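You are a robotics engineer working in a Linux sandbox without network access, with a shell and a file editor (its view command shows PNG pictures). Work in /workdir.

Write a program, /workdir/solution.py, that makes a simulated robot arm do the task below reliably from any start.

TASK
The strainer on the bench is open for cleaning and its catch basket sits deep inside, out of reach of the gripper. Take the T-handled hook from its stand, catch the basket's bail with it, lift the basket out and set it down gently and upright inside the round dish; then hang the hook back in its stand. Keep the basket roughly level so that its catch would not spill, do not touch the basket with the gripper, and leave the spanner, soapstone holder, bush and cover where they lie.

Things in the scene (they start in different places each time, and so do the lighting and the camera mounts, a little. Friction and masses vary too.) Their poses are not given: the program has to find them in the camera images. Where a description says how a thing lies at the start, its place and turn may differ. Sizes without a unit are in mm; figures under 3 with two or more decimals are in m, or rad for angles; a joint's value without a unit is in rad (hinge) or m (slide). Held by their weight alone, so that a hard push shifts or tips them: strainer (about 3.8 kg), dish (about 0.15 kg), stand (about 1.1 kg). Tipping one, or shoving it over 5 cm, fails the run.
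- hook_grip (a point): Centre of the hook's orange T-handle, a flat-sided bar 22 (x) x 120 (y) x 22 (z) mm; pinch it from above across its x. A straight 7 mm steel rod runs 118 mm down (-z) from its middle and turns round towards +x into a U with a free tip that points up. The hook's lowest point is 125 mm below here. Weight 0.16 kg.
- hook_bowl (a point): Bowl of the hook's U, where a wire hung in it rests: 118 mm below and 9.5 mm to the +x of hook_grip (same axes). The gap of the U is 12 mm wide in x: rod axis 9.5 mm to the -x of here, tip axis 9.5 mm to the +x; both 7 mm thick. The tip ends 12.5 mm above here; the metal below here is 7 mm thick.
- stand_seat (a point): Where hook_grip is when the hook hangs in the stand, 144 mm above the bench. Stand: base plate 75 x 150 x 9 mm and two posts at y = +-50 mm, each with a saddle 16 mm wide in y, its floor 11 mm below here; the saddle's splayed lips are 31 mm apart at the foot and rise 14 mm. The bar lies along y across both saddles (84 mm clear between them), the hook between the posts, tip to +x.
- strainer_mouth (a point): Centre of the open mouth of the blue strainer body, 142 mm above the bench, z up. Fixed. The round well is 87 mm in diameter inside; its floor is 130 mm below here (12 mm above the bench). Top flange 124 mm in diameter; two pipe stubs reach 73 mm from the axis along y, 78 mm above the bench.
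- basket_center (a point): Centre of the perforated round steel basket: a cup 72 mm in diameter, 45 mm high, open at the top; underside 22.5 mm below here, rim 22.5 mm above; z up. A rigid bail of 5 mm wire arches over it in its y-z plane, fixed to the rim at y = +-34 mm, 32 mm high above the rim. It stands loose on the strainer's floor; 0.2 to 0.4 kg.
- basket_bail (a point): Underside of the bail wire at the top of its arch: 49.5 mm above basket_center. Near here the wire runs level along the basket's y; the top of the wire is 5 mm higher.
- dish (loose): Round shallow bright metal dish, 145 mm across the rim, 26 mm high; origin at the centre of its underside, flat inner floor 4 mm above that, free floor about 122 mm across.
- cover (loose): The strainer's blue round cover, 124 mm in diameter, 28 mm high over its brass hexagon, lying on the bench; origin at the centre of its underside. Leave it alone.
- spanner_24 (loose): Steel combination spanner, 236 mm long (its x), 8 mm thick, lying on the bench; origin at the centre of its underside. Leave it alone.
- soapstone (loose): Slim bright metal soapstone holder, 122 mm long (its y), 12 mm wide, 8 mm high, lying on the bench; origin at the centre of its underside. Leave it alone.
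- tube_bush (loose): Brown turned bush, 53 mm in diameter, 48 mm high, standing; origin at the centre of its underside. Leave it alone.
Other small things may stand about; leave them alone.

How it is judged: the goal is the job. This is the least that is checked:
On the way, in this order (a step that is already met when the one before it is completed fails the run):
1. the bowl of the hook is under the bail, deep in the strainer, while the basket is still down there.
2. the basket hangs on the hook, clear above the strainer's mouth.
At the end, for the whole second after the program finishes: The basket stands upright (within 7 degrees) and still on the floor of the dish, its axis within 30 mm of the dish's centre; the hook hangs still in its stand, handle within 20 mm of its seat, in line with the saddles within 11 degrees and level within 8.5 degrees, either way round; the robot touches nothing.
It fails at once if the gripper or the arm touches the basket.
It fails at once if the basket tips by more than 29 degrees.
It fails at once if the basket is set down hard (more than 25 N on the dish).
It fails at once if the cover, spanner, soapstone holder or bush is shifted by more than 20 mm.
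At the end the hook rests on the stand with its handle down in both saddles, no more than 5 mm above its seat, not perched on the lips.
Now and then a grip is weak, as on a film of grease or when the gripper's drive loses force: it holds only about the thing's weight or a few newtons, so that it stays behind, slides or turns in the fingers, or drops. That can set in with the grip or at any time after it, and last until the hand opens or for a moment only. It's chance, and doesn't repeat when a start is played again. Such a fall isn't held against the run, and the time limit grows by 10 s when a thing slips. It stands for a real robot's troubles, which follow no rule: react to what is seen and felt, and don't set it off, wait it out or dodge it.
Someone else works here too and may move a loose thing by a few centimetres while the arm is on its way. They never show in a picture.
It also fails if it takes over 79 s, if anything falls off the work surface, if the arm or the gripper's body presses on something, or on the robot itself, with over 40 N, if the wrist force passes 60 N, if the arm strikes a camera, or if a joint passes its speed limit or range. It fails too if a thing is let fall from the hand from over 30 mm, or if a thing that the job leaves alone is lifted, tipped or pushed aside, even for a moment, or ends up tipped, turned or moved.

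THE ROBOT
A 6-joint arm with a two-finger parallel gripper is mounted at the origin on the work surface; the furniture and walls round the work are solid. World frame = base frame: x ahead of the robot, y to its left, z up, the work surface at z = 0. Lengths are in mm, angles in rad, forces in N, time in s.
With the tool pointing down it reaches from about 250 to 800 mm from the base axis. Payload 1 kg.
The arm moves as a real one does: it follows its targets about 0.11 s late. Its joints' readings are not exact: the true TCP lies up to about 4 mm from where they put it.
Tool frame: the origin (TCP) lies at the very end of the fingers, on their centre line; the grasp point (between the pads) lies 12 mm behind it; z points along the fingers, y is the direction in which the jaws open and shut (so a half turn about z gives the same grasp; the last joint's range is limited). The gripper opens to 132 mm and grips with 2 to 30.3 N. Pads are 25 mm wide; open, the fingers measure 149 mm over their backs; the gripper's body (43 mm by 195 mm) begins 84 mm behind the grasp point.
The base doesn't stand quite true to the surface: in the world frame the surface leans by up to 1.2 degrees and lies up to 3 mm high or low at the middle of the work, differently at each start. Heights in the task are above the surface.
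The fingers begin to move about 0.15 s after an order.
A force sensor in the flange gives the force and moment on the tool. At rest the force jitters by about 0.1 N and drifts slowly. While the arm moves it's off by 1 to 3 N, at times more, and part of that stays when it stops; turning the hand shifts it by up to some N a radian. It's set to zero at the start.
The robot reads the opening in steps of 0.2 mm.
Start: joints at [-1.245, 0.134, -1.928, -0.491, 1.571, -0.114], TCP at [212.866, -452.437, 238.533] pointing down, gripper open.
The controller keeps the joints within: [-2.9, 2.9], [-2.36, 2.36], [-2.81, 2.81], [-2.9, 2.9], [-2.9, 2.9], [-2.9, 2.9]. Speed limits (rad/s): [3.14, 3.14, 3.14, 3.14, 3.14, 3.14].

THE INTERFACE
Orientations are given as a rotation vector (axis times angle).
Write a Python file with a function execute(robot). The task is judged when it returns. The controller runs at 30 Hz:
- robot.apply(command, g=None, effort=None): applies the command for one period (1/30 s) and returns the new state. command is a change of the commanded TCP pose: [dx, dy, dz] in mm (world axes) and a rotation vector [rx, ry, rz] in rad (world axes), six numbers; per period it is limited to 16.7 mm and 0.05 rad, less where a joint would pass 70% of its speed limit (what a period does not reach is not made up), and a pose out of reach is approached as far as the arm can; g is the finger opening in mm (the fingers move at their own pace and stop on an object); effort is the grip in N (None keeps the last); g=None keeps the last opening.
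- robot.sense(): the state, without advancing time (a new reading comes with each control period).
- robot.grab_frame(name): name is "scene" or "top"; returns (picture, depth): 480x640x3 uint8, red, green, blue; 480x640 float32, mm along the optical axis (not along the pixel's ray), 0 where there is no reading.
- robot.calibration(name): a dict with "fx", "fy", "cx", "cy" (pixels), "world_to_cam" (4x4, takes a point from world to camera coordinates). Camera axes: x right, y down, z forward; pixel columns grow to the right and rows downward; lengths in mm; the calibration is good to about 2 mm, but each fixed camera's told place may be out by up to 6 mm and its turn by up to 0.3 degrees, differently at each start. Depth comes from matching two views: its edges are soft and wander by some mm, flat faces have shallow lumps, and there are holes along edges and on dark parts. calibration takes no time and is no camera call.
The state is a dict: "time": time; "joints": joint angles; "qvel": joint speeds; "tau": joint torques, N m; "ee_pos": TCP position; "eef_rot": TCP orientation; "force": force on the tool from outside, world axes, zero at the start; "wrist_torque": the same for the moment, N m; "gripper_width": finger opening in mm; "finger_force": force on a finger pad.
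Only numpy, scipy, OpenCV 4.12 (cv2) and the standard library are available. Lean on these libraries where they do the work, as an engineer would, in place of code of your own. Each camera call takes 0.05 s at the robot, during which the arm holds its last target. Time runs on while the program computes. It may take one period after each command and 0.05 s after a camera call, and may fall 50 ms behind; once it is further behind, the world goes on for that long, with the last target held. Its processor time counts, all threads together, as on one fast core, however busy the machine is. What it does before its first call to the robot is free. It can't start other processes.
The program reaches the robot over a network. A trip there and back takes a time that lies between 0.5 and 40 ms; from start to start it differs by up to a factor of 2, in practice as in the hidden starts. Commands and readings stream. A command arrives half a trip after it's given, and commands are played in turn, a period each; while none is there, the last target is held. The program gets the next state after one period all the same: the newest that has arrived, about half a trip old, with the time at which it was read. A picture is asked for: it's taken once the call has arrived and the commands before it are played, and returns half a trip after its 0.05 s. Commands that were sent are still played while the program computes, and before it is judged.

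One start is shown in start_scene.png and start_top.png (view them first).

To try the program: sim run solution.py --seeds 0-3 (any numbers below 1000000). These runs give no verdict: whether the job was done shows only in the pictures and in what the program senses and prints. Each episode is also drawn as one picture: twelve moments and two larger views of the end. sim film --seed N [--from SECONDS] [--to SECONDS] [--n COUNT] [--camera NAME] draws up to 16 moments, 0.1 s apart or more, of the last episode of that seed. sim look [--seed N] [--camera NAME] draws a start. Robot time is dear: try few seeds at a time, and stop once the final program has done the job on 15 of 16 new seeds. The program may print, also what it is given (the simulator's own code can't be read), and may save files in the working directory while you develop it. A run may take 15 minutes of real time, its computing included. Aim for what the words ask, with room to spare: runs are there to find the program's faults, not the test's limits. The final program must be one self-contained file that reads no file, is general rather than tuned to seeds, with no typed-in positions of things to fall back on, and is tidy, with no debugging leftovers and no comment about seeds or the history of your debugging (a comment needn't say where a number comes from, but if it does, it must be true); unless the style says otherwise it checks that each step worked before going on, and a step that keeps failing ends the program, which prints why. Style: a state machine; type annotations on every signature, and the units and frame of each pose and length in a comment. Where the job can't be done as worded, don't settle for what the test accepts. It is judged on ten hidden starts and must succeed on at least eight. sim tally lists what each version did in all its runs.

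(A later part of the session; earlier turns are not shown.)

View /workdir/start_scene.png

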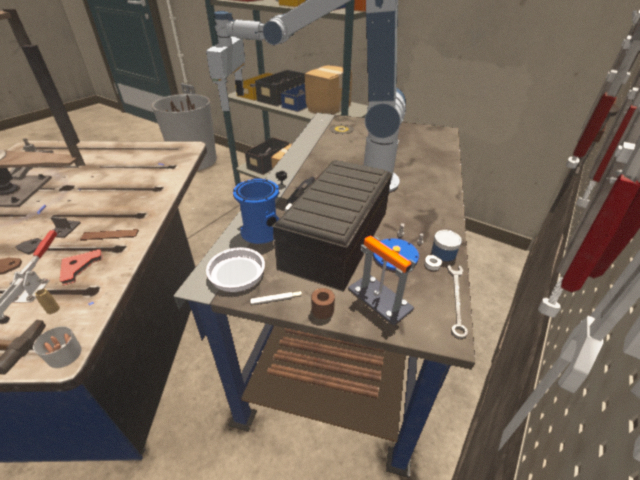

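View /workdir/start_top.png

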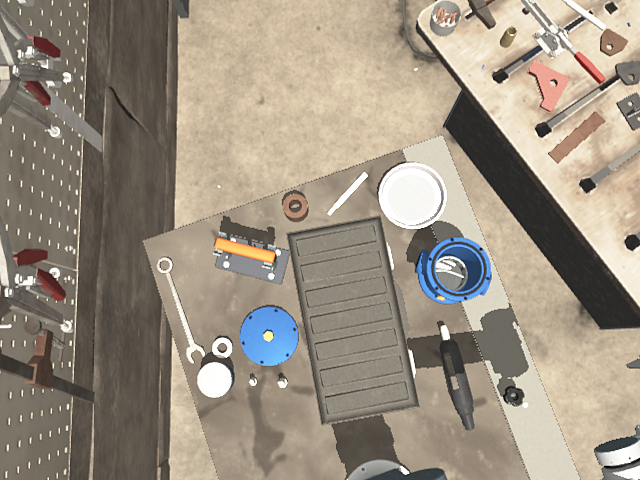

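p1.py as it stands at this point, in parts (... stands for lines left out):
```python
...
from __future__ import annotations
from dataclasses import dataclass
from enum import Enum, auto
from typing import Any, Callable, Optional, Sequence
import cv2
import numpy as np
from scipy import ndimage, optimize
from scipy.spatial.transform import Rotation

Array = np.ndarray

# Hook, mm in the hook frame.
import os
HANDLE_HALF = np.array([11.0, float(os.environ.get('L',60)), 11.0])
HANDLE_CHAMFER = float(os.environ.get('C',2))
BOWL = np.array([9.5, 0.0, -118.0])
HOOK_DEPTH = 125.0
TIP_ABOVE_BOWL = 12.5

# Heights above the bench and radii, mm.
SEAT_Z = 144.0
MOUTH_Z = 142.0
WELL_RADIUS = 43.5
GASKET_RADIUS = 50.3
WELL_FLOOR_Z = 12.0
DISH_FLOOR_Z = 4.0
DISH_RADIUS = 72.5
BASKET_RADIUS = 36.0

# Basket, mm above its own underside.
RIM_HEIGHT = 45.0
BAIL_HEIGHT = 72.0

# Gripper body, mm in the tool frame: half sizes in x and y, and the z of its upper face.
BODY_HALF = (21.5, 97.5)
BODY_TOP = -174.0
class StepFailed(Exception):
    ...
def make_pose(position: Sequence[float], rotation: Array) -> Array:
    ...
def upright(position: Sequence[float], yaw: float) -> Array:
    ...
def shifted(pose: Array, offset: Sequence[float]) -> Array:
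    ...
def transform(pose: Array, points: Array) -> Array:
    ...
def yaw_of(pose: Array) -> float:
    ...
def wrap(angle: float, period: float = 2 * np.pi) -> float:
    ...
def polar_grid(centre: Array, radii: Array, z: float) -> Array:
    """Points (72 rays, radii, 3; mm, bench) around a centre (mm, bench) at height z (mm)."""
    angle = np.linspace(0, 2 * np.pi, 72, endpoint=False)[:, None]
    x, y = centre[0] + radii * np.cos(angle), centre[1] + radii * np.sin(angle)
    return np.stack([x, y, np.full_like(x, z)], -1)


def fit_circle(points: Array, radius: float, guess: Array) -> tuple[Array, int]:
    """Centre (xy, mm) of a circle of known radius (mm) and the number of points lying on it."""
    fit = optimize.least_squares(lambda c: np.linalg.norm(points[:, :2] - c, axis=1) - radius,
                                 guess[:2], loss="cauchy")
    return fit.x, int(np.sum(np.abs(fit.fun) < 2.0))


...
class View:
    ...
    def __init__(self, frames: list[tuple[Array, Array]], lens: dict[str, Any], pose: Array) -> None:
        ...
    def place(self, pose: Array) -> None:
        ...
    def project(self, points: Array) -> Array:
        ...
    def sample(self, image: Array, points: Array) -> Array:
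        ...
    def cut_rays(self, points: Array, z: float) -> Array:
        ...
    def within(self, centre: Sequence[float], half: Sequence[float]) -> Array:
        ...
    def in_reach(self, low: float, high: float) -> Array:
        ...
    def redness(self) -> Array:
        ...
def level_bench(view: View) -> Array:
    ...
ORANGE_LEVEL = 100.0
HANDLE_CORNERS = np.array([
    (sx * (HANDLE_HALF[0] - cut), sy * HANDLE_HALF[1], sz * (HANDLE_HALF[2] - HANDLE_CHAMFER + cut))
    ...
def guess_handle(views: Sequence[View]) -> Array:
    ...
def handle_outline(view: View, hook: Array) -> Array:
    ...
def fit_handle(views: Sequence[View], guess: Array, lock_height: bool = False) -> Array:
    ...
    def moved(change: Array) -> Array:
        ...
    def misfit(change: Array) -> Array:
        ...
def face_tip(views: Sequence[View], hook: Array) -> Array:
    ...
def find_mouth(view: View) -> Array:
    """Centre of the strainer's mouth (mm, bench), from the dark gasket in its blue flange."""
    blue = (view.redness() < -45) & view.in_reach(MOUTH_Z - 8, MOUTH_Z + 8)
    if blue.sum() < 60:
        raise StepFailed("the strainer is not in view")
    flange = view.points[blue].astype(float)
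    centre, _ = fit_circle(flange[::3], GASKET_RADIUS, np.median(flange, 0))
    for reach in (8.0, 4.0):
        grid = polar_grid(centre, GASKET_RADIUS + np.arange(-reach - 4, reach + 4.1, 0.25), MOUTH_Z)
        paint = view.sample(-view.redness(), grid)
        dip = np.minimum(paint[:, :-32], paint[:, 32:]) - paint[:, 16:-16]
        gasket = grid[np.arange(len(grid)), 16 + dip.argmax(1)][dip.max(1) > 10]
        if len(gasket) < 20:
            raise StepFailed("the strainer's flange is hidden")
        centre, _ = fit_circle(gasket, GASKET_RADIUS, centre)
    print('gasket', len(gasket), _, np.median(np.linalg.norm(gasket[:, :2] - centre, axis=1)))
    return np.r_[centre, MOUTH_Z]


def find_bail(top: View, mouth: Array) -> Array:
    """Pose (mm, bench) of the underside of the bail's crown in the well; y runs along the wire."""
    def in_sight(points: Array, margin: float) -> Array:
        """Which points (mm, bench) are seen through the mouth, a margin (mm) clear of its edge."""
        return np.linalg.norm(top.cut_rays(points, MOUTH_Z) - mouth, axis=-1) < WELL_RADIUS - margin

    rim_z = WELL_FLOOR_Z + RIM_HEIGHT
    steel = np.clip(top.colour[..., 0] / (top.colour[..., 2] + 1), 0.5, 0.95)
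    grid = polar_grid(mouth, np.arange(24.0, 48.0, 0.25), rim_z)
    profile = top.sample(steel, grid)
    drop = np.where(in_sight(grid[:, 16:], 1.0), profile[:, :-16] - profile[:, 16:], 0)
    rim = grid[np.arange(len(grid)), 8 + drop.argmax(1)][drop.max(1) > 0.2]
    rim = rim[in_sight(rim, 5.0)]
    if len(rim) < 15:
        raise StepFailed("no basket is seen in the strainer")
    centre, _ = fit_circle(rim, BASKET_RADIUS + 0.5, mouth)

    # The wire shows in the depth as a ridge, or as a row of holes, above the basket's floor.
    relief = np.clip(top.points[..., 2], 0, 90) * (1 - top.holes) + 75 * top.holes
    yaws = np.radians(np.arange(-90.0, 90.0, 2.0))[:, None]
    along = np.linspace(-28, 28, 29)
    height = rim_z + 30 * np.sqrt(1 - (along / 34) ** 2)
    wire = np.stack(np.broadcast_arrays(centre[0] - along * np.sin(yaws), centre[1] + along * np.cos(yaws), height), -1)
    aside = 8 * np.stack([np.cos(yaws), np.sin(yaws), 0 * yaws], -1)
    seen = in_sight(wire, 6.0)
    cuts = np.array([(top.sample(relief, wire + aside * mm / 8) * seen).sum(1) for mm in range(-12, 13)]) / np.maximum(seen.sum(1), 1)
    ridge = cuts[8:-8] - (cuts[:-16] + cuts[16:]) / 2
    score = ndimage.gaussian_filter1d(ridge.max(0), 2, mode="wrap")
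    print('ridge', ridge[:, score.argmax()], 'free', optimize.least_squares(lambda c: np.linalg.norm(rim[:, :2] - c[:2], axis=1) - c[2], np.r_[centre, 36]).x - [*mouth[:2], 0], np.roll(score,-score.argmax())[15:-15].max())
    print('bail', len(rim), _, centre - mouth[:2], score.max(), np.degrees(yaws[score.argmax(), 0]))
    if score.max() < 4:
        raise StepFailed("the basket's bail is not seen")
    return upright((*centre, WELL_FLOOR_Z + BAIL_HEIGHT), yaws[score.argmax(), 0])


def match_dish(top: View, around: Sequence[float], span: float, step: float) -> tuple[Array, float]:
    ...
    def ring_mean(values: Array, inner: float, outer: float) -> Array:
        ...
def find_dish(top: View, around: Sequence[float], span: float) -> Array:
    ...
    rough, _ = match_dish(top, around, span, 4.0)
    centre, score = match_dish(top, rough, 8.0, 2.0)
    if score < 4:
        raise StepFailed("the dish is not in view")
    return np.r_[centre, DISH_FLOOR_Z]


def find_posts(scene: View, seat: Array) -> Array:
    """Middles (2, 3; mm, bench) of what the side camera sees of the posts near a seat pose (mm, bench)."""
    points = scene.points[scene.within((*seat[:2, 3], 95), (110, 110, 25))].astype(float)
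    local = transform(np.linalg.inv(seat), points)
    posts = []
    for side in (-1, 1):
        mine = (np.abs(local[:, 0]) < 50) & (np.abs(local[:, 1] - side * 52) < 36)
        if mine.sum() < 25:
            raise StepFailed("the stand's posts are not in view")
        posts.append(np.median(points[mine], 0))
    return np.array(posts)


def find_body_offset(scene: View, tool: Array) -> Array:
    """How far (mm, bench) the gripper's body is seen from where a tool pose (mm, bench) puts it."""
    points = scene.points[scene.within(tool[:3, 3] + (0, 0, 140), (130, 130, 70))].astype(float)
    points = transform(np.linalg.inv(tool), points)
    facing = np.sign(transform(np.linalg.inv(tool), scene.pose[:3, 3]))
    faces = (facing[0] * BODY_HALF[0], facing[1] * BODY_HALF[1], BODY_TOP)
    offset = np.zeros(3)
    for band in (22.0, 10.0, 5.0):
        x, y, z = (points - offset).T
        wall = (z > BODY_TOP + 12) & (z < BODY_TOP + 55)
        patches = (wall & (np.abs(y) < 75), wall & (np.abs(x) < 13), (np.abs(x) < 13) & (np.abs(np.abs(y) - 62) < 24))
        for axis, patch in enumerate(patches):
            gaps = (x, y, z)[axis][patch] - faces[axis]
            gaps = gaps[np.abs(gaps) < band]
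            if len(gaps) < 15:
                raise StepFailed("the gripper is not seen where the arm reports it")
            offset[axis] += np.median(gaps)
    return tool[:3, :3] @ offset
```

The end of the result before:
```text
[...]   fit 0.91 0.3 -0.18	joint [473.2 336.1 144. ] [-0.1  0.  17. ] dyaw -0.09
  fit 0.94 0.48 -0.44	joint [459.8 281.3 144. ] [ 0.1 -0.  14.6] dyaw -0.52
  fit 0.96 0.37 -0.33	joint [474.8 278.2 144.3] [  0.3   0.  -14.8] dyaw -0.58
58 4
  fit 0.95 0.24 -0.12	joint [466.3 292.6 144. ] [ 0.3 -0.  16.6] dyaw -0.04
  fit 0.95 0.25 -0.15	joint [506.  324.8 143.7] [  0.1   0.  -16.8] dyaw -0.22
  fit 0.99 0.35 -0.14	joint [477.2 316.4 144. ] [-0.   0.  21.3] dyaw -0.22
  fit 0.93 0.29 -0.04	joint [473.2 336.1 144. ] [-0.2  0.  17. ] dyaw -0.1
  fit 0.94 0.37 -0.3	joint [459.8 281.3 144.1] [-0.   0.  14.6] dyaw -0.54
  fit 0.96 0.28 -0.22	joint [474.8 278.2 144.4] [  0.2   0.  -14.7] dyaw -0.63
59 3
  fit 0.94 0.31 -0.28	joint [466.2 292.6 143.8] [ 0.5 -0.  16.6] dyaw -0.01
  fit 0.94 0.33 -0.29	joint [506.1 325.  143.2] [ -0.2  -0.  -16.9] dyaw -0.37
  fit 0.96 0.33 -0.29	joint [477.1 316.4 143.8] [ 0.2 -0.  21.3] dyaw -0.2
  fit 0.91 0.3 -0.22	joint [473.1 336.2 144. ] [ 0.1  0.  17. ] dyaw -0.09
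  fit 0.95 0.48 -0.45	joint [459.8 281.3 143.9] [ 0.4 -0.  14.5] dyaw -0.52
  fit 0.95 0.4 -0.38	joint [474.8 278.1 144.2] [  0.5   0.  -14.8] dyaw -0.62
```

```bash
cd /workdir; python3 - <<'E'
import re
s=open('p1.py').read()
s=s.replace("import os\nHANDLE_HALF = np.array([11.0, float(os.environ.get('L',60)), 11.0])","HANDLE_HALF = np.array([11.0, 58.0, 11.0])  # the orange part, without the dark end caps").replace("float(os.environ.get('C',2))","4.0")
s=s.replace("BASKET_RADIUS = 36.0","RIM_RADIUS = 37.5  # outer edge of the basket's rim as it shows in a picture").replace("BASKET_RADIUS + 0.5","RIM_RADIUS")
s=re.sub(r"\n *print\(.*","",s)
s=s.replace("centre, _ = fit_circle","centre = fit_circle").replace("-> tuple[Array, int]:","-> Array:").replace(" and the number of points lying on it."," through points (mm), in their frame.").replace("    return fit.x, int(np.sum(np.abs(fit.fun) < 2.0))","    return fit.x")
a=s.index("    aside = 8 *"); b=s.index("    if score.max() < 4:")
s=s[:a]+'''    across = np.stack([np.cos(yaws), np.sin(yaws), 0 * yaws], -1)
    seen = in_sight(wire, 6.0)
    cuts = np.array([np.sum(top.sample(relief, wire + across * mm) * seen, 1) for mm in range(-12, 13)])
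    ridge = (cuts[8:-8] - (cuts[:-16] + cuts[16:]) / 2) / np.maximum(seen.sum(1), 1)
    score = ndimage.gaussian_filter1d(ridge.max(0), 2, mode="wrap")
'''+s[b:].replace("score.max() < 4:","score.max() < 12:",1)
open('p1.py','w').write(s)
E
cat > p2.py <<'E'


def basket_seen(views: Sequence[View], underside: Array) -> bool:
    """Whether the basket's cup is seen standing or hanging with its underside at a point (mm, bench)."""
    middle = underside + (0, 0, RIM_HEIGHT - 5)
    return sum(int(view.within(middle, (45, 45, 12)).sum()) for view in views) > 120


class Cameras:
    """The two fixed cameras, registered to each other in the bench frame."""

    def __init__(self, robot: Any) -> None:
        self.robot = robot
        self.lenses = {name: robot.calibration(name) for name in ("top", "scene")}
        self.poses = {name: np.linalg.inv(lens["world_to_cam"]) for name, lens in self.lenses.items()}  # mm, bench

    def look(self, frames: int = 1) -> tuple[View, View]:
        """Fresh top and scene views, each the mean of some frames."""
        shots = {name: [self.robot.grab_frame(name) for _ in range(frames)] for name in self.lenses}
        top, scene = (View(shots[name], self.lenses[name], self.poses[name]) for name in self.lenses)
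        return top, scene

    def register(self) -> tuple[View, View, Array]:
        """Tie both cameras to the bench; returns their views and the bench's pose (mm, world)."""
        top, scene = self.look(3)
        marks = []
        for view in (top, scene):
            view.place(level_bench(view) @ view.pose)
            guess = guess_handle([view])
            handle = fit_handle([view], upright((*guess[:2, 3], SEAT_Z), yaw_of(guess)), lock_height=True)
            marks.append(np.array([handle[:3, 3], find_mouth(view)]))
        headings = [np.arctan2(*(mark[0] - mark[1])[1::-1]) for mark in marks]
        align = upright((0, 0, 0), wrap(headings[0] - headings[1]))
        align = shifted(align, marks[0].mean(0) - transform(align, marks[1].mean(0)))
        if np.abs(transform(align, marks[1]) - marks[0]).max() > 6:
            raise StepFailed("the two cameras disagree about the hook and the strainer")
        scene.place(align @ scene.pose)
        self.poses = {"top": top.pose, "scene": scene.pose}
        told = [np.linalg.inv(view.pose @ view.lens["world_to_cam"]) for view in (top, scene)]
        turn = Rotation.from_matrix([pose[:3, :3] for pose in told]).mean().as_matrix()
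        return top, scene, make_pose((told[0][:3, 3] + told[1][:3, 3]) / 2, turn)


# ---------------------------------------------------------------- arm

PERIOD = 1 / 30
FAST, BRISK, SLOW, CREEP = 420.0, 160.0, 45.0, 14.0  # mm/s
TURN_SPEED = 1.1  # rad/s
WRIST_RANGE = 2.6  # rad either way that the last joint is allowed to use
GRIP_FORCE = 30.0
POINT_DOWN = Rotation.from_euler("x", np.pi)


class HookLost(StepFailed):
    """The hook has left the fingers."""


class Blocked(StepFailed):
    """A motion met more force than it should."""


def wrist_angle(tool: Array) -> float:
    """Roughly the last joint's angle (rad) for a tool pose (mm, bench) that points down."""
    return wrap(np.arctan2(tool[1, 3], tool[0, 3]) - yaw_of(tool) - 0.11)


def pose_to_vector(tool: Array) -> Array:
    """Position (mm), tilt about x and y (rad) and yaw (rad, unwrapped to suit the wrist); bench."""
    lean = np.cross([0.0, 0.0, -1.0], tool[:3, 2])
    tilt = lean / np.sinc(np.arccos(np.clip(-tool[2, 2], -1, 1)) / np.pi)
    yaw = yaw_of(Rotation.from_rotvec(-tilt).as_matrix() @ tool[:3, :3])
    neutral = np.arctan2(tool[1, 3], tool[0, 3]) - 0.11
    return np.r_[tool[:3, 3], tilt[:2], neutral + wrap(yaw - neutral)]


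class Arm:
    """Streams smooth tool motions, given in the bench frame, and watches force and grip."""

    def __init__(self, robot: Any) -> None:
        self.robot = robot
        self.state = robot.sense()
        self.bench = np.eye(4)  # pose of the bench frame; mm, world
        self.target = self.reported()  # commanded tool pose; mm, world
        self.opening: Optional[float] = None  # commanded gap between the fingers, mm
        self.holding = False
        self.force = np.array(self.state["force"])  # lightly smoothed; N, world

    def reported(self) -> Array:
        """Tool pose as read from the joints (mm, world)."""
        return make_pose(self.state["ee_pos"], Rotation.from_rotvec(self.state["eef_rot"]).as_matrix())

    def tool(self) -> Array:
        """Tool pose as read from the joints (mm, bench)."""
        return np.linalg.inv(self.bench) @ self.reported()

    def tick(self, step: Array) -> None:
        """Command one period's step (mm and rad, world) and check that a held hook is still there."""
        self.state = self.robot.apply(step, g=self.opening, effort=GRIP_FORCE)
        self.force += 0.5 * (self.state["force"] - self.force)
        self.target = make_pose(self.target[:3, 3] + step[:3], cv2.Rodrigues(step[3:])[0] @ self.target[:3, :3])
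        if self.holding and self.state["gripper_width"] < 2 * HANDLE_HALF[0] - 5:
            self.holding = False
            raise HookLost("the hook slipped out of the fingers")

    def wait(self, seconds: float) -> None:
        """Hold the target."""
        for _ in range(round(seconds / PERIOD)):
            self.tick(np.zeros(6))

    def settle(self) -> None:
        """Wait for the arm to come to rest, and forget any travel that the controller dropped."""
        self.wait(0.13)
        for _ in range(20):
            self.tick(np.zeros(6))
            if np.abs(self.state["qvel"]).max() < 0.01:
                break
        if np.linalg.norm(self.state["ee_pos"] - self.target[:3, 3]) > 3:
            self.target = self.reported()

    def move(self, legs: Sequence[tuple[Array, float]], ramp: float = 0.4, limit: float = 20.0) -> None:
        """Run through (tool pose: mm, bench; speed: mm/s) legs, blended over a ramp time (s).

        Raises Blocked, after taking the pressure off, if the force changes by more than limit (N).
        """
        path = [pose_to_vector(np.linalg.inv(self.bench) @ self.target)]
        for pose, speed in legs:
            goal = pose_to_vector(pose)
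            change = goal - path[-1]
            seconds = max(np.linalg.norm(change[:3]) / speed, np.linalg.norm(change[3:]) / TURN_SPEED, PERIOD)
            path.extend(np.linspace(path[-1], goal, int(np.ceil(seconds / PERIOD)) + 1)[1:])
        window = np.hanning(round(ramp / PERIOD) + 2)[1:-1]
        padded = np.pad(path, ((len(window) - 1,) * 2, (0, 0)), mode="edge")
        smooth = np.array([np.convolve(column, window / window.sum(), "valid") for column in padded.T]).T
        turns = (Rotation.from_matrix(self.bench[:3, :3]) * Rotation.from_rotvec(smooth[:, 3:6] * (1, 1, 0))
                 * Rotation.from_rotvec(smooth[:, 3:6] * (0, 0, 1)) * POINT_DOWN)
        steps = np.c_[np.diff(transform(self.bench, smooth[:, :3]), axis=0), (turns[1:] * turns[:-1].inv()).as_rotvec()]
        before = self.force.copy()
        for done, step in enumerate(steps, 1):
            self.tick(step)
            felt = np.linalg.norm(self.force - before)
            if felt > limit:
                for back in steps[:done][::-1][:8]:
                    self.tick(-back)
                self.settle()
                raise Blocked(f"the motion met {felt:.1f} N")
        self.settle()

    def close_on_handle(self) -> None:
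        """Shut the fingers gently and check that the handle is between them."""
        width = 2 * HANDLE_HALF[0]
        for self.opening in np.arange(width + 10, width - 4, -1.2):
            self.tick(np.zeros(6))
        self.opening = 0.0
        self.wait(0.4)
        if abs(self.state["gripper_width"] - width) > 3:
            raise HookLost(f"the fingers shut to {self.state['gripper_width']:.0f} mm, not on the handle")
        self.holding = True

    def release(self, opening: float) -> None:
        """Open the fingers to a gap (mm) and check that they got there."""
        self.holding, self.opening = False, opening
        for _ in range(45):
            self.tick(np.zeros(6))
            if self.state["gripper_width"] > opening - 4:
                return
        raise StepFailed("the fingers do not open")


# ---------------------------------------------------------------- the job

OPEN = 56.0  # finger gap round the handle, mm
GRIP_DEPTH = 20.0  # how far the fingertips reach below the handle's centre, mm
CLEARANCE = 25.0  # over things passed on the way, mm
TIP_DROP = TIP_ABOVE_BOWL + 8.0  # bowl below the wire while the tip passes under it, mm
SIDESTEP = 23.0  # bowl beside the wire while the hook passes it vertically, mm
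MAX_FAILURES = 3  # per state


class State(Enum):
    SURVEY = auto()
    TAKE_HOOK = auto()
    LIFT_HOOK = auto()
    ENTER_WELL = auto()
    CATCH_BAIL = auto()
    LIFT_BASKET = auto()
    SET_DOWN = auto()
    UNHOOK = auto()
    HANG_HOOK = auto()
    CHECK = auto()
    FIND_HOOK = auto()
    DONE = auto()


def hook_at(bail: Array, beside: float, below: float) -> Array:
    """Hook pose (mm, bench) with its bowl some mm to the -x of, and some mm below, a bail pose (mm, bench)."""
    return bail @ upright(np.array([-beside, 0.0, -below]) - BOWL, 0.0)


def at_height(pose: Array, z: float) -> Array:
    """The pose (mm, bench) moved vertically to height z (mm)."""
    return shifted(pose, (0, 0, z - pose[2, 3]))


class Job:
    """The state machine: each state's method does one step, checks it and returns the next state."""

    def __init__(self, robot: Any) -> None:
        self.arm, self.cameras = Arm(robot), Cameras(robot)
        self.hook = np.eye(4)  # the hook where it was last seen at rest; mm, bench
        self.seat = np.eye(4)  # the hook hanging in its stand; mm, bench
        self.posts = np.zeros((2, 3))  # the stand's posts as seen together with that seat; mm, bench
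        self.bail = np.eye(4)  # underside of the bail's crown, x the way the hook's tip points; mm, bench
        self.mouth = np.zeros(3)  # centre of the strainer's mouth; mm, bench
        self.dish = np.zeros(3)  # centre of the dish's floor; mm, bench
        self.clutter = np.zeros((0, 3))  # points on everything that stands on the bench; mm, bench
        self.hold = np.eye(4)  # the held hook as last seen; mm, tool
        self.first_hold = np.eye(4)  # the held hook as it was gripped; mm, tool
        self.delivered = False

    def run(self) -> None:
        """Step through the states until the job is done or one of them keeps failing."""
        steps: dict[State, tuple[Callable[[], State], State]] = {  # what to do, and where to go if it fails
            State.SURVEY: (self.survey, State.SURVEY),
            State.TAKE_HOOK: (self.take_hook, State.FIND_HOOK),
            State.LIFT_HOOK: (self.lift_hook, State.LIFT_HOOK),
            State.ENTER_WELL: (self.enter_well, State.LIFT_HOOK),
            State.CATCH_BAIL: (self.catch_bail, State.CATCH_BAIL),
            State.LIFT_BASKET: (self.lift_basket, State.CATCH_BAIL),
            State.SET_DOWN: (self.set_down, State.SET_DOWN),
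            State.UNHOOK: (self.unhook, State.SET_DOWN),
            State.HANG_HOOK: (self.hang_hook, State.HANG_HOOK),
            State.CHECK: (self.check, State.CHECK),
            State.FIND_HOOK: (self.find_hook, State.FIND_HOOK),
        }
        failures = dict.fromkeys(steps, 0)
        state = State.SURVEY
        while state is not State.DONE:
            step, fallback = steps[state]
            try:
                state = step()
            except StepFailed as failure:
                failures[state] += 1
                print(f"{self.arm.state['time']:.1f} s, {state.name}: {failure}")
                if failures[state] >= MAX_FAILURES:
                    print(f"Giving up: {state.name} failed {MAX_FAILURES} times.")
                    return
                state = State.FIND_HOOK if isinstance(failure, HookLost) else fallback
        print(f"{self.arm.state['time']:.1f} s: the basket is in the dish and the hook in its stand.")

    # ---- helpers

    def held_hook(self) -> Array:
        """Pose of the hook in the fingers (mm, bench)."""
        return self.arm.tool() @ self.hold

    def carry(self, legs: Sequence[tuple[Array, float]], ramp: float = 0.4, limit: float = 20.0) -> None:
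        """Like Arm.move, with the legs' poses (mm, bench) those of the held hook."""
        self.arm.move([(pose @ np.linalg.inv(self.hold), speed) for pose, speed in legs], ramp, limit)

    def free_height(self, start: Array, end: Array, radius: float) -> float:
        """Height (mm) that clears everything within a radius (mm) of the way between two poses (mm, bench)."""
        way, points = end[:2, 3] - start[:2, 3], self.clutter[:, :2] - start[:2, 3]
        share = np.clip(points @ way / (way @ way + 1e-6), 0, 1)
        heights = self.clutter[np.linalg.norm(points - share[:, None] * way, axis=1) < radius, 2]
        return float(np.sort(np.r_[heights, np.full(20, MOUTH_Z)])[-20]) + CLEARANCE

    def travel(self, goal: Array) -> None:
        """Take the empty hook over the clutter to a pose (mm, bench)."""
        start = self.held_hook()
        z = self.free_height(start, goal, 50.0) + HOOK_DEPTH
        legs = [(at_height(start, max(z, start[2, 3])), BRISK), (at_height(goal, z), FAST), (goal, BRISK)]
        self.carry(legs, ramp=0.5)

    def sight_hook(self, views: Sequence[View]) -> None:
        """Measure where the hook sits in the fingers, which also takes out the arm's error at this place."""
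        try:
            seen = fit_handle(views, self.held_hook())
        except StepFailed:
            guess = guess_handle(views)
            if guess[:3, 1] @ self.held_hook()[:3, 1] < 0:
                guess = guess @ upright((0, 0, 0), np.pi)
            seen = fit_handle(views, guess)
        change = np.linalg.inv(self.held_hook()) @ seen
        pitch = Rotation.from_rotvec([np.arctan2(change[2, 1], change[1, 1]), 0, 0]).as_matrix()
        self.hold = self.hold @ make_pose(change[:3, 3], pitch)

    def hook_has_slid(self) -> bool:
        """Whether the hook has slid or turned in the fingers since it was gripped."""
        change = np.linalg.inv(self.first_hold) @ self.hold
        return bool(np.abs(change[1:3, 3]).max() > 8 or abs(change[2, 1]) > np.radians(4))

    def sight_bail(self, top: View) -> None:
        """Find the strainer and the bail, and choose the side from which the hook comes."""
        self.mouth = find_mouth(top)
        bail = find_bail(top, self.mouth)
        sides = (bail, bail @ upright((0, 0, 0), np.pi))
        self.bail = min(sides, key=lambda side: self.wrist_cost(side @ np.linalg.inv(self.hold)))

    def wrist_cost(self, tool: Array) -> float:
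        """How far the hand must turn (rad) to a tool pose (mm, bench); large near the wrist's limit."""
        turn = abs(pose_to_vector(tool)[5] - pose_to_vector(self.arm.tool())[5])
        return turn + (10.0 if abs(wrist_angle(tool)) > WRIST_RANGE else 0.0)

    def grasp_pose(self) -> Array:
        """Tool pose (mm, bench) that pinches the resting hook, with the fingertips clear of the flange."""
        depth = min(GRIP_DEPTH, self.hook[2, 3] - MOUTH_Z - 2) if self.in_strainer(self.hook) else GRIP_DEPTH
        turns = ((Rotation.from_euler("z", side * np.pi / 2) * POINT_DOWN).as_matrix() for side in (-1, 1))
        return min((self.hook @ make_pose((0, 0, -depth), turn) for turn in turns), key=self.wrist_cost)

    def in_strainer(self, hook: Array) -> bool:
        """Whether a hook at this pose (mm, bench) reaches into the well."""
        return bool(np.linalg.norm(hook[:2, 3] - self.mouth[:2]) < WELL_RADIUS + 10
                    and MOUTH_Z < hook[2, 3] < MOUTH_Z + HOOK_DEPTH)

    def sight_resting_hook(self, views: Sequence[View]) -> None:
        """Find the hook where it rests, keeping the side of its tip."""
        guess = guess_handle(views)
        if guess[:3, 0] @ self.hook[:3, 0] < 0:
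            guess = guess @ upright((0, 0, 0), np.pi)
        self.hook = fit_handle(views, fit_handle(views, guess))

    def sight_stand(self, scene: View) -> None:
        """Move the seat along with the stand's posts if those are no longer where they were."""
        posts = find_posts(scene, self.seat)
        if np.linalg.norm((posts - self.posts)[:, :2], axis=1).max() > 6:
            now, then = (np.arctan2(*(pair[1] - pair[0])[1::-1]) for pair in (posts, self.posts))
            motion = upright((0, 0, 0), wrap(now - then))
            motion[:2, 3] = (posts.mean(0) - transform(motion, self.posts.mean(0)))[:2]
            self.seat, self.posts = motion @ self.seat, posts

    # ---- states

    def survey(self) -> State:
        """Register the cameras and find the hook, the stand, the strainer and the dish."""
        top, scene, self.arm.bench = self.cameras.register()
        self.sight_resting_hook((top, scene))
        self.seat = self.hook = face_tip((top, scene), upright((*self.hook[:2, 3], SEAT_Z), yaw_of(self.hook)))
        self.posts = find_posts(scene, self.seat)
        self.mouth = find_mouth(top)
        self.dish = find_dish(top, (400.0, 0.0), 520.0)
        self.clutter = top.points[top.in_reach(100, self.arm.tool()[2, 3] - 10)][::2].astype(float)
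        return State.TAKE_HOOK

    def take_hook(self) -> State:
        """Hover over the handle, correct the arm against the cameras there, and grip."""
        self.arm.opening = OPEN
        start, grasp = self.arm.tool(), self.grasp_pose()
        # Seen corner-on, the gripper's body shows the side camera three faces.
        sight_line = np.arctan2(*(grasp[:2, 3] - self.cameras.poses["scene"][:2, 3])[::-1])
        corner_on = yaw_of(grasp) + wrap(sight_line + np.pi / 4 - yaw_of(grasp), np.pi / 2)
        z = max(self.free_height(start, grasp, 80.0) + CLEARANCE, self.hook[2, 3] + 60)
        hover = make_pose((*grasp[:2, 3], z), (Rotation.from_euler("z", corner_on) * POINT_DOWN).as_matrix())
        self.arm.move([(at_height(start, max(z, start[2, 3])), BRISK), (hover, FAST)], ramp=0.5)
        views = self.cameras.look(2)
        self.arm.bench = self.arm.bench @ upright(-find_body_offset(views[1], self.arm.tool()), 0.0)
        self.sight_resting_hook(views)
        if abs(self.hook[2, 3] - SEAT_Z) < 2 and not self.in_strainer(self.hook):
            self.seat = upright((*self.hook[:2, 3], SEAT_Z), yaw_of(self.hook))
            self.posts = find_posts(views[1], self.seat)
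        grasp = self.grasp_pose()
        above = grasp @ upright((0, 0, -GRIP_DEPTH - 35), 0.0)
        self.arm.move([(above, BRISK), (grasp, 2 * SLOW)], limit=10.0)
        self.arm.close_on_handle()
        self.first_hold = self.hold = np.linalg.inv(self.arm.tool()) @ self.hook
        return State.CATCH_BAIL if self.in_strainer(self.hook) and not self.delivered else State.LIFT_HOOK

    def lift_hook(self) -> State:
        """Raise the hook clear of everything and check that it sits as it was gripped."""
        start = self.held_hook()
        z = self.free_height(start, self.seat if self.delivered else upright(self.mouth, 0.0), 50.0) + HOOK_DEPTH
        self.carry([(shifted(start, (0, 0, 15)), 1.5 * SLOW), (at_height(start, z), 1.5 * BRISK)], limit=12.0)
        top, scene = self.cameras.look(2)
        self.sight_hook((top, scene))
        if self.delivered or self.hook_has_slid():
            return State.HANG_HOOK
        if np.linalg.norm(start[:2, 3] - self.mouth[:2]) < 120:
            self.travel(at_height(self.seat, z))
            top, scene = self.cameras.look(2)
        self.sight_bail(top)
        return State.ENTER_WELL

    def enter_well(self) -> State:
        """Lower the hook between the bail and the wall until its tip is below the wire."""
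        off_centre = (self.bail[:3, 3] - self.mouth) @ self.bail[:3, 0]
        entry = hook_at(self.bail, min(SIDESTEP - 1, SIDESTEP + off_centre / 2), TIP_DROP)
        self.travel(at_height(entry, MOUTH_Z + HOOK_DEPTH + 15))
        top, scene = self.cameras.look(2)
        self.sight_hook((top, scene))
        if self.hook_has_slid():
            return State.HANG_HOOK
        if np.linalg.norm(find_mouth(top) - self.mouth) > 4:
            raise StepFailed("the strainer has moved")
        self.carry([(at_height(entry, MOUTH_Z + HOOK_DEPTH + 8), BRISK), (shifted(entry, (0, 0, 48)), 2.5 * SLOW),
                    (entry, SLOW)], ramp=0.3, limit=5.0)
        return State.CATCH_BAIL

    def catch_bail(self) -> State:
        """Bring the bowl under the wire."""
        under = hook_at(self.bail, -0.5, TIP_DROP)
        self.carry([(at_height(self.held_hook(), under[2, 3]), SLOW), (under, SLOW)], ramp=0.25, limit=6.0)
        return State.LIFT_BASKET

    def lift_basket(self) -> State:
        """Take up the basket, draw it out along the well's axis and check that it hangs on the hook."""
        centred = hook_at(upright((*self.mouth[:2], self.bail[2, 3]), yaw_of(self.bail)), 0.0, -15.0)
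        z = self.free_height(centred, upright(self.dish, 0.0), RIM_RADIUS + 10) + BAIL_HEIGHT - BOWL[2]
        self.carry([(hook_at(self.bail, 0.0, -3.0), 0.7 * SLOW), (centred, SLOW), (at_height(centred, z), 0.8 * BRISK)],
                   limit=12.0)
        views = self.cameras.look()
        self.sight_hook(views)
        if not basket_seen(views, transform(self.held_hook(), BOWL) - (0, 0, BAIL_HEIGHT)):
            print("The hook came up empty.")
            return State.LIFT_HOOK
        return State.SET_DOWN

    def bail_in_dish(self) -> Array:
        """Pose (mm, bench) of the bail's crown once the basket stands in the middle of the dish."""
        return upright(self.dish + (0, 0, BAIL_HEIGHT), yaw_of(self.bail))

    def set_down(self) -> State:
        """Carry the basket to just above the dish, find the dish afresh and let the basket down on it."""
        start, hover = self.held_hook(), hook_at(self.bail_in_dish(), 0.0, -42.0)
        over = at_height(hover, max(start[2, 3], hover[2, 3]))
        self.carry([(at_height(start, over[2, 3]), SLOW), (over, BRISK), (hover, BRISK)], ramp=0.8, limit=8.0)
        top, scene = self.cameras.look()
        self.sight_hook((top, scene))
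        self.dish = find_dish(top, self.dish, 80.0)
        bail = self.bail_in_dish()
        self.carry([(hook_at(bail, 0.0, -40.0), 1.5 * SLOW), (hook_at(bail, 0.0, -9.0), 1.5 * SLOW),
                    (hook_at(bail, 0.0, 4.0), CREEP), (hook_at(bail, 0.0, TIP_DROP), SLOW)], limit=9.0)
        return State.UNHOOK

    def unhook(self) -> State:
        """Draw the tip out from under the wire, rise, and check that the basket stayed in the dish."""
        beside = hook_at(self.bail_in_dish(), SIDESTEP, TIP_DROP - 2)
        self.carry([(beside, SLOW), (shifted(beside, (0, 0, 5)), SLOW), (shifted(beside, (0, 0, 40)), 1.5 * SLOW),
                    (shifted(beside, (0, 0, 75)), BRISK)], ramp=0.25, limit=8.0)
        if not basket_seen(self.cameras.look(), self.dish):
            raise StepFailed("the basket did not stay in the dish")
        self.delivered = True
        return State.HANG_HOOK

    def hang_hook(self) -> State:
        """Lower the handle into the saddles and let go."""
        self.travel(at_height(self.seat, SEAT_Z + HOOK_DEPTH + 20))
        for z in (SEAT_Z + 28, SEAT_Z + 6):
            top, scene = self.cameras.look()
            self.sight_hook((top, scene))
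            self.sight_stand(scene)
            level = at_height(self.seat, self.held_hook()[2, 3])
            if z > SEAT_Z + 10:
                self.carry([(level, BRISK), (at_height(self.seat, z), BRISK)], limit=6.0)
        self.carry([(level, SLOW), (at_height(self.seat, z), SLOW), (self.seat, CREEP)], ramp=0.25, limit=8.0)
        self.arm.release(OPEN)
        self.hook = self.seat
        return State.CHECK

    def check(self) -> State:
        """Draw the hand away and check that the hook lies down in its saddles."""
        tool = self.arm.tool()
        self.arm.move([(at_height(tool, SEAT_Z + 75), BRISK)])
        self.sight_resting_hook(self.cameras.look(2))
        error = np.linalg.inv(self.seat) @ self.hook
        if abs(error[2, 3]) > 3 or np.linalg.norm(error[:2, 3]) > 12 or error[1, 1] < np.cos(np.radians(6)):
            print("The hook is not down in its saddles.")
            return State.TAKE_HOOK
        return State.DONE if self.delivered else State.TAKE_HOOK

    def find_hook(self) -> State:
        """After losing the hook, open the hand, draw it away and see where the hook is."""
        self.hook = self.held_hook()
        self.arm.release(OPEN)
        tool = self.arm.tool()
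        self.arm.move([(at_height(tool, max(tool[2, 3], SEAT_Z + 100)), BRISK)])
        self.sight_resting_hook(self.cameras.look(2))
        if self.hook[2, 3] < SEAT_Z - 10:
            raise StepFailed("the hook has fallen over")
        return State.TAKE_HOOK


def execute(robot: Any) -> None:
    """Do the job."""
    cv2.setNumThreads(1)
    Job(robot).run()
E
cat p1.py p2.py > solution.py
cat > dev.py <<'E'
import numpy as np, pickle, sys, os, types, time
S=types.ModuleType('sol'); sys.modules['sol']=S; exec(compile(open('/workdir/solution.py').read(),'solution.py','exec'),S.__dict__)
np.set_printoptions(precision=1,suppress=True,linewidth=200)
class W:
    def __init__(s,r): s.r=r; s.log=[]; s.frames=[]; s.t=0; s.st=None
    def apply(s,c,g=None,effort=None):
        x=s.r.apply(c,g=g,effort=effort); s.t=x['time']; s.st=x; s.log.append(np.r_[x['time'],x['ee_pos'],x['force'],x['wrist_torque'],x['gripper_width'],x['finger_force'],x['joints']]); return x
    def sense(s): return s.r.sense()
    def calibration(s,n): return s.r.calibration(n)
    def grab_frame(s,n):
        f=s.r.grab_frame(n)
        if not s.frames or s.frames[-1][:2]!=(s.t,n): s.frames.append((s.t,n,f[0],f[1],s.st))
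        return f
def execute(robot):
    w=W(robot); ev=[]; job=[]
    def pz(T): return f"{T[:3,3]} {S.Rotation.from_matrix(T[:3,:3]).as_euler('xyz',degrees=True)}"
    def wrapm(name,after=None):
        f=getattr(S.Job,name)
        def g(self,*a,**k):
            if not job: job.append(self)
            if after is None: ev.append((w.t,name))
            r=f(self,*a,**k)
            if after: ev.append((w.t,'   '+name+' '+after(self)))
            return r
        setattr(S.Job,name,g)
    for st in S.State:
        if hasattr(S.Job,st.name.lower()): wrapm(st.name.lower())
    wrapm('sight_hook',lambda j:pz(np.linalg.inv(j.first_hold)@j.hold))
    wrapm('sight_resting_hook',lambda j:pz(j.hook))
    wrapm('sight_bail',lambda j:f"{j.mouth} {pz(j.bail)}")
    for n in ('find_body_offset','find_dish','find_posts','basket_seen'):
        def mk(n,f):
            def g(*a):
                r=f(*a); ev.append((w.t,f'   {n} {np.ravel(r)}')); return r
            return g
        setattr(S,n,mk(n,getattr(S,n)))
    try: S.execute(w)
    finally:
        tag='%d'%(int(abs(robot.calibration('top')['world_to_cam'][0,3])*1000)%100000)
        d=f'/workdir/runs/{tag}'; os.makedirs(d,exist_ok=True); j=job[0]
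        pickle.dump(dict(log=np.array(w.log),ev=ev,poses=j.cameras.poses,lenses=j.cameras.lenses,bench=j.arm.bench,ft=[f[:2] for f in w.frames]),open(d+'/log.pkl','wb'))
        for i,f in enumerate(w.frames): pickle.dump(f,open(d+f'/f{i}.pkl','wb'))
        open(d+'/ev.txt','w').write('\n'.join('%5.1f %s'%e for e in ev)+'\n')
        print('tag',tag)
E
cat > pl.py <<'E'
import pickle,sys,numpy as np,cv2
d=pickle.load(open(f'runs/{sys.argv[1]}/log.pkl','rb')); L=d['log']; t=L[:,0]
t0,t1=(float(sys.argv[2]),float(sys.argv[3])) if len(sys.argv)>2 else (0,t[-1])
Wd=1800; X=lambda t:(t-t0)/(t1-t0)*(Wd-50)+50; out=[]
for cols,lo,hi,st in (([3],100,400,50),([4,5,6],-8,6,2),([7,8,9],-.6,.6,.2),([10,11],0,60,10)):
    im=np.full((260,Wd,3),255,'u1'); Y=lambda y:255-(y-lo)/(hi-lo)*250
    for y in np.arange(lo,hi+1e-6,st): cv2.line(im,(50,int(Y(y))),(Wd,int(Y(y))),(220,)*3); cv2.putText(im,'%.1f'%y,(0,int(Y(y))+4),0,.4,(0,0,0))
    for e in d['ev']:
        if e[1][0]!=' ': cv2.line(im,(int(X(e[0])),0),(int(X(e[0])),260),(160,)*3); cv2.putText(im,'%s %.1f'%(e[1],e[0]),(int(X(e[0])),12),0,.38,(0,0,0))
    for c,col in zip(cols,((0,0,255),(0,150,0),(255,0,0))): cv2.polylines(im,[np.c_[X(t),Y(L[:,c])].astype('i4')],False,col)
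    out.append(im)
cv2.imwrite('a.png',np.vstack(out))
E
sim run dev.py --seeds 0; cat runs/*/ev.txt
```

```text
seed 0: ran (31.07 s, 0.18 s of it while the program computed)
  peaks (forces smoothed over 0.04 s; joint_speed as a share of its limit): {'wrist_N': 5.6, 'joint_speed': 0.39}
  printed:
    29.6 s: the basket is in the dish and the hook in its stand.
    tag 31086
seed 0 drawn, picture: /workdir/pics/film_9_0.png
1 run
  0.0 survey
  0.0    sight_resting_hook [466.3 292.5 144. ] [ 0.4 -0.  16.5]
  0.0    find_posts [485.  249.2  92.9 458.6 343.8  93.1]
  0.0    find_dish [630. -92.   4.]
  0.0 take_hook
  3.0    find_body_offset [ 3.2 -0.4  6.8]
  3.0    sight_resting_hook [466.1 292.2 143.6] [ 1.3  0.  15.6]
  3.0    find_posts [486.3 249.4  89.9 459.1 344.   90.6]
  5.9 lift_hook
  7.3    sight_hook [-0.4 -0.3  1.2] [-0.5  0.   0. ]
  7.3    sight_bail [ 463.4 -164.9  142. ] [ 466.6 -163.3   84. ] [ 0.  0. -2.]
  7.3 enter_well
  9.6    sight_hook [-3.8 -3.4 -0.9] [-0.4  0.   0. ]
 11.8 catch_bail
 12.7 lift_basket
 15.4    sight_hook [-4.2 -3.6 -0.6] [0.4 0.  0. ]
 15.4    basket_seen [ True]
 15.4 set_down
 18.5    sight_hook [-3.7 -2.6 -1. ] [1.3 0.  0. ]
 18.5    find_dish [630. -96.   4.]
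 21.0 unhook
 22.8    basket_seen [ True]
 22.8 hang_hook
 25.1    sight_hook [-0.2  0.1  0.7] [-0.6  0.   0. ]
 25.1    find_posts [484.  248.7  89.5 458.6 343.7  98.9]
 26.6    sight_hook [-0.2  0.5 -0. ] [-0.8  0.   0. ]
 26.6    find_posts [483.2 247.4  90.5 459.6 343.6  92.7]
 28.4 check
 29.6    sight_resting_hook [466.  291.1 143.5] [ 0.7  0.  16.2]
```

View /workdir/pics/film_9_0.png

```bash
cd /workdir; python3 pl.py 31086
```

View /workdir/a.png

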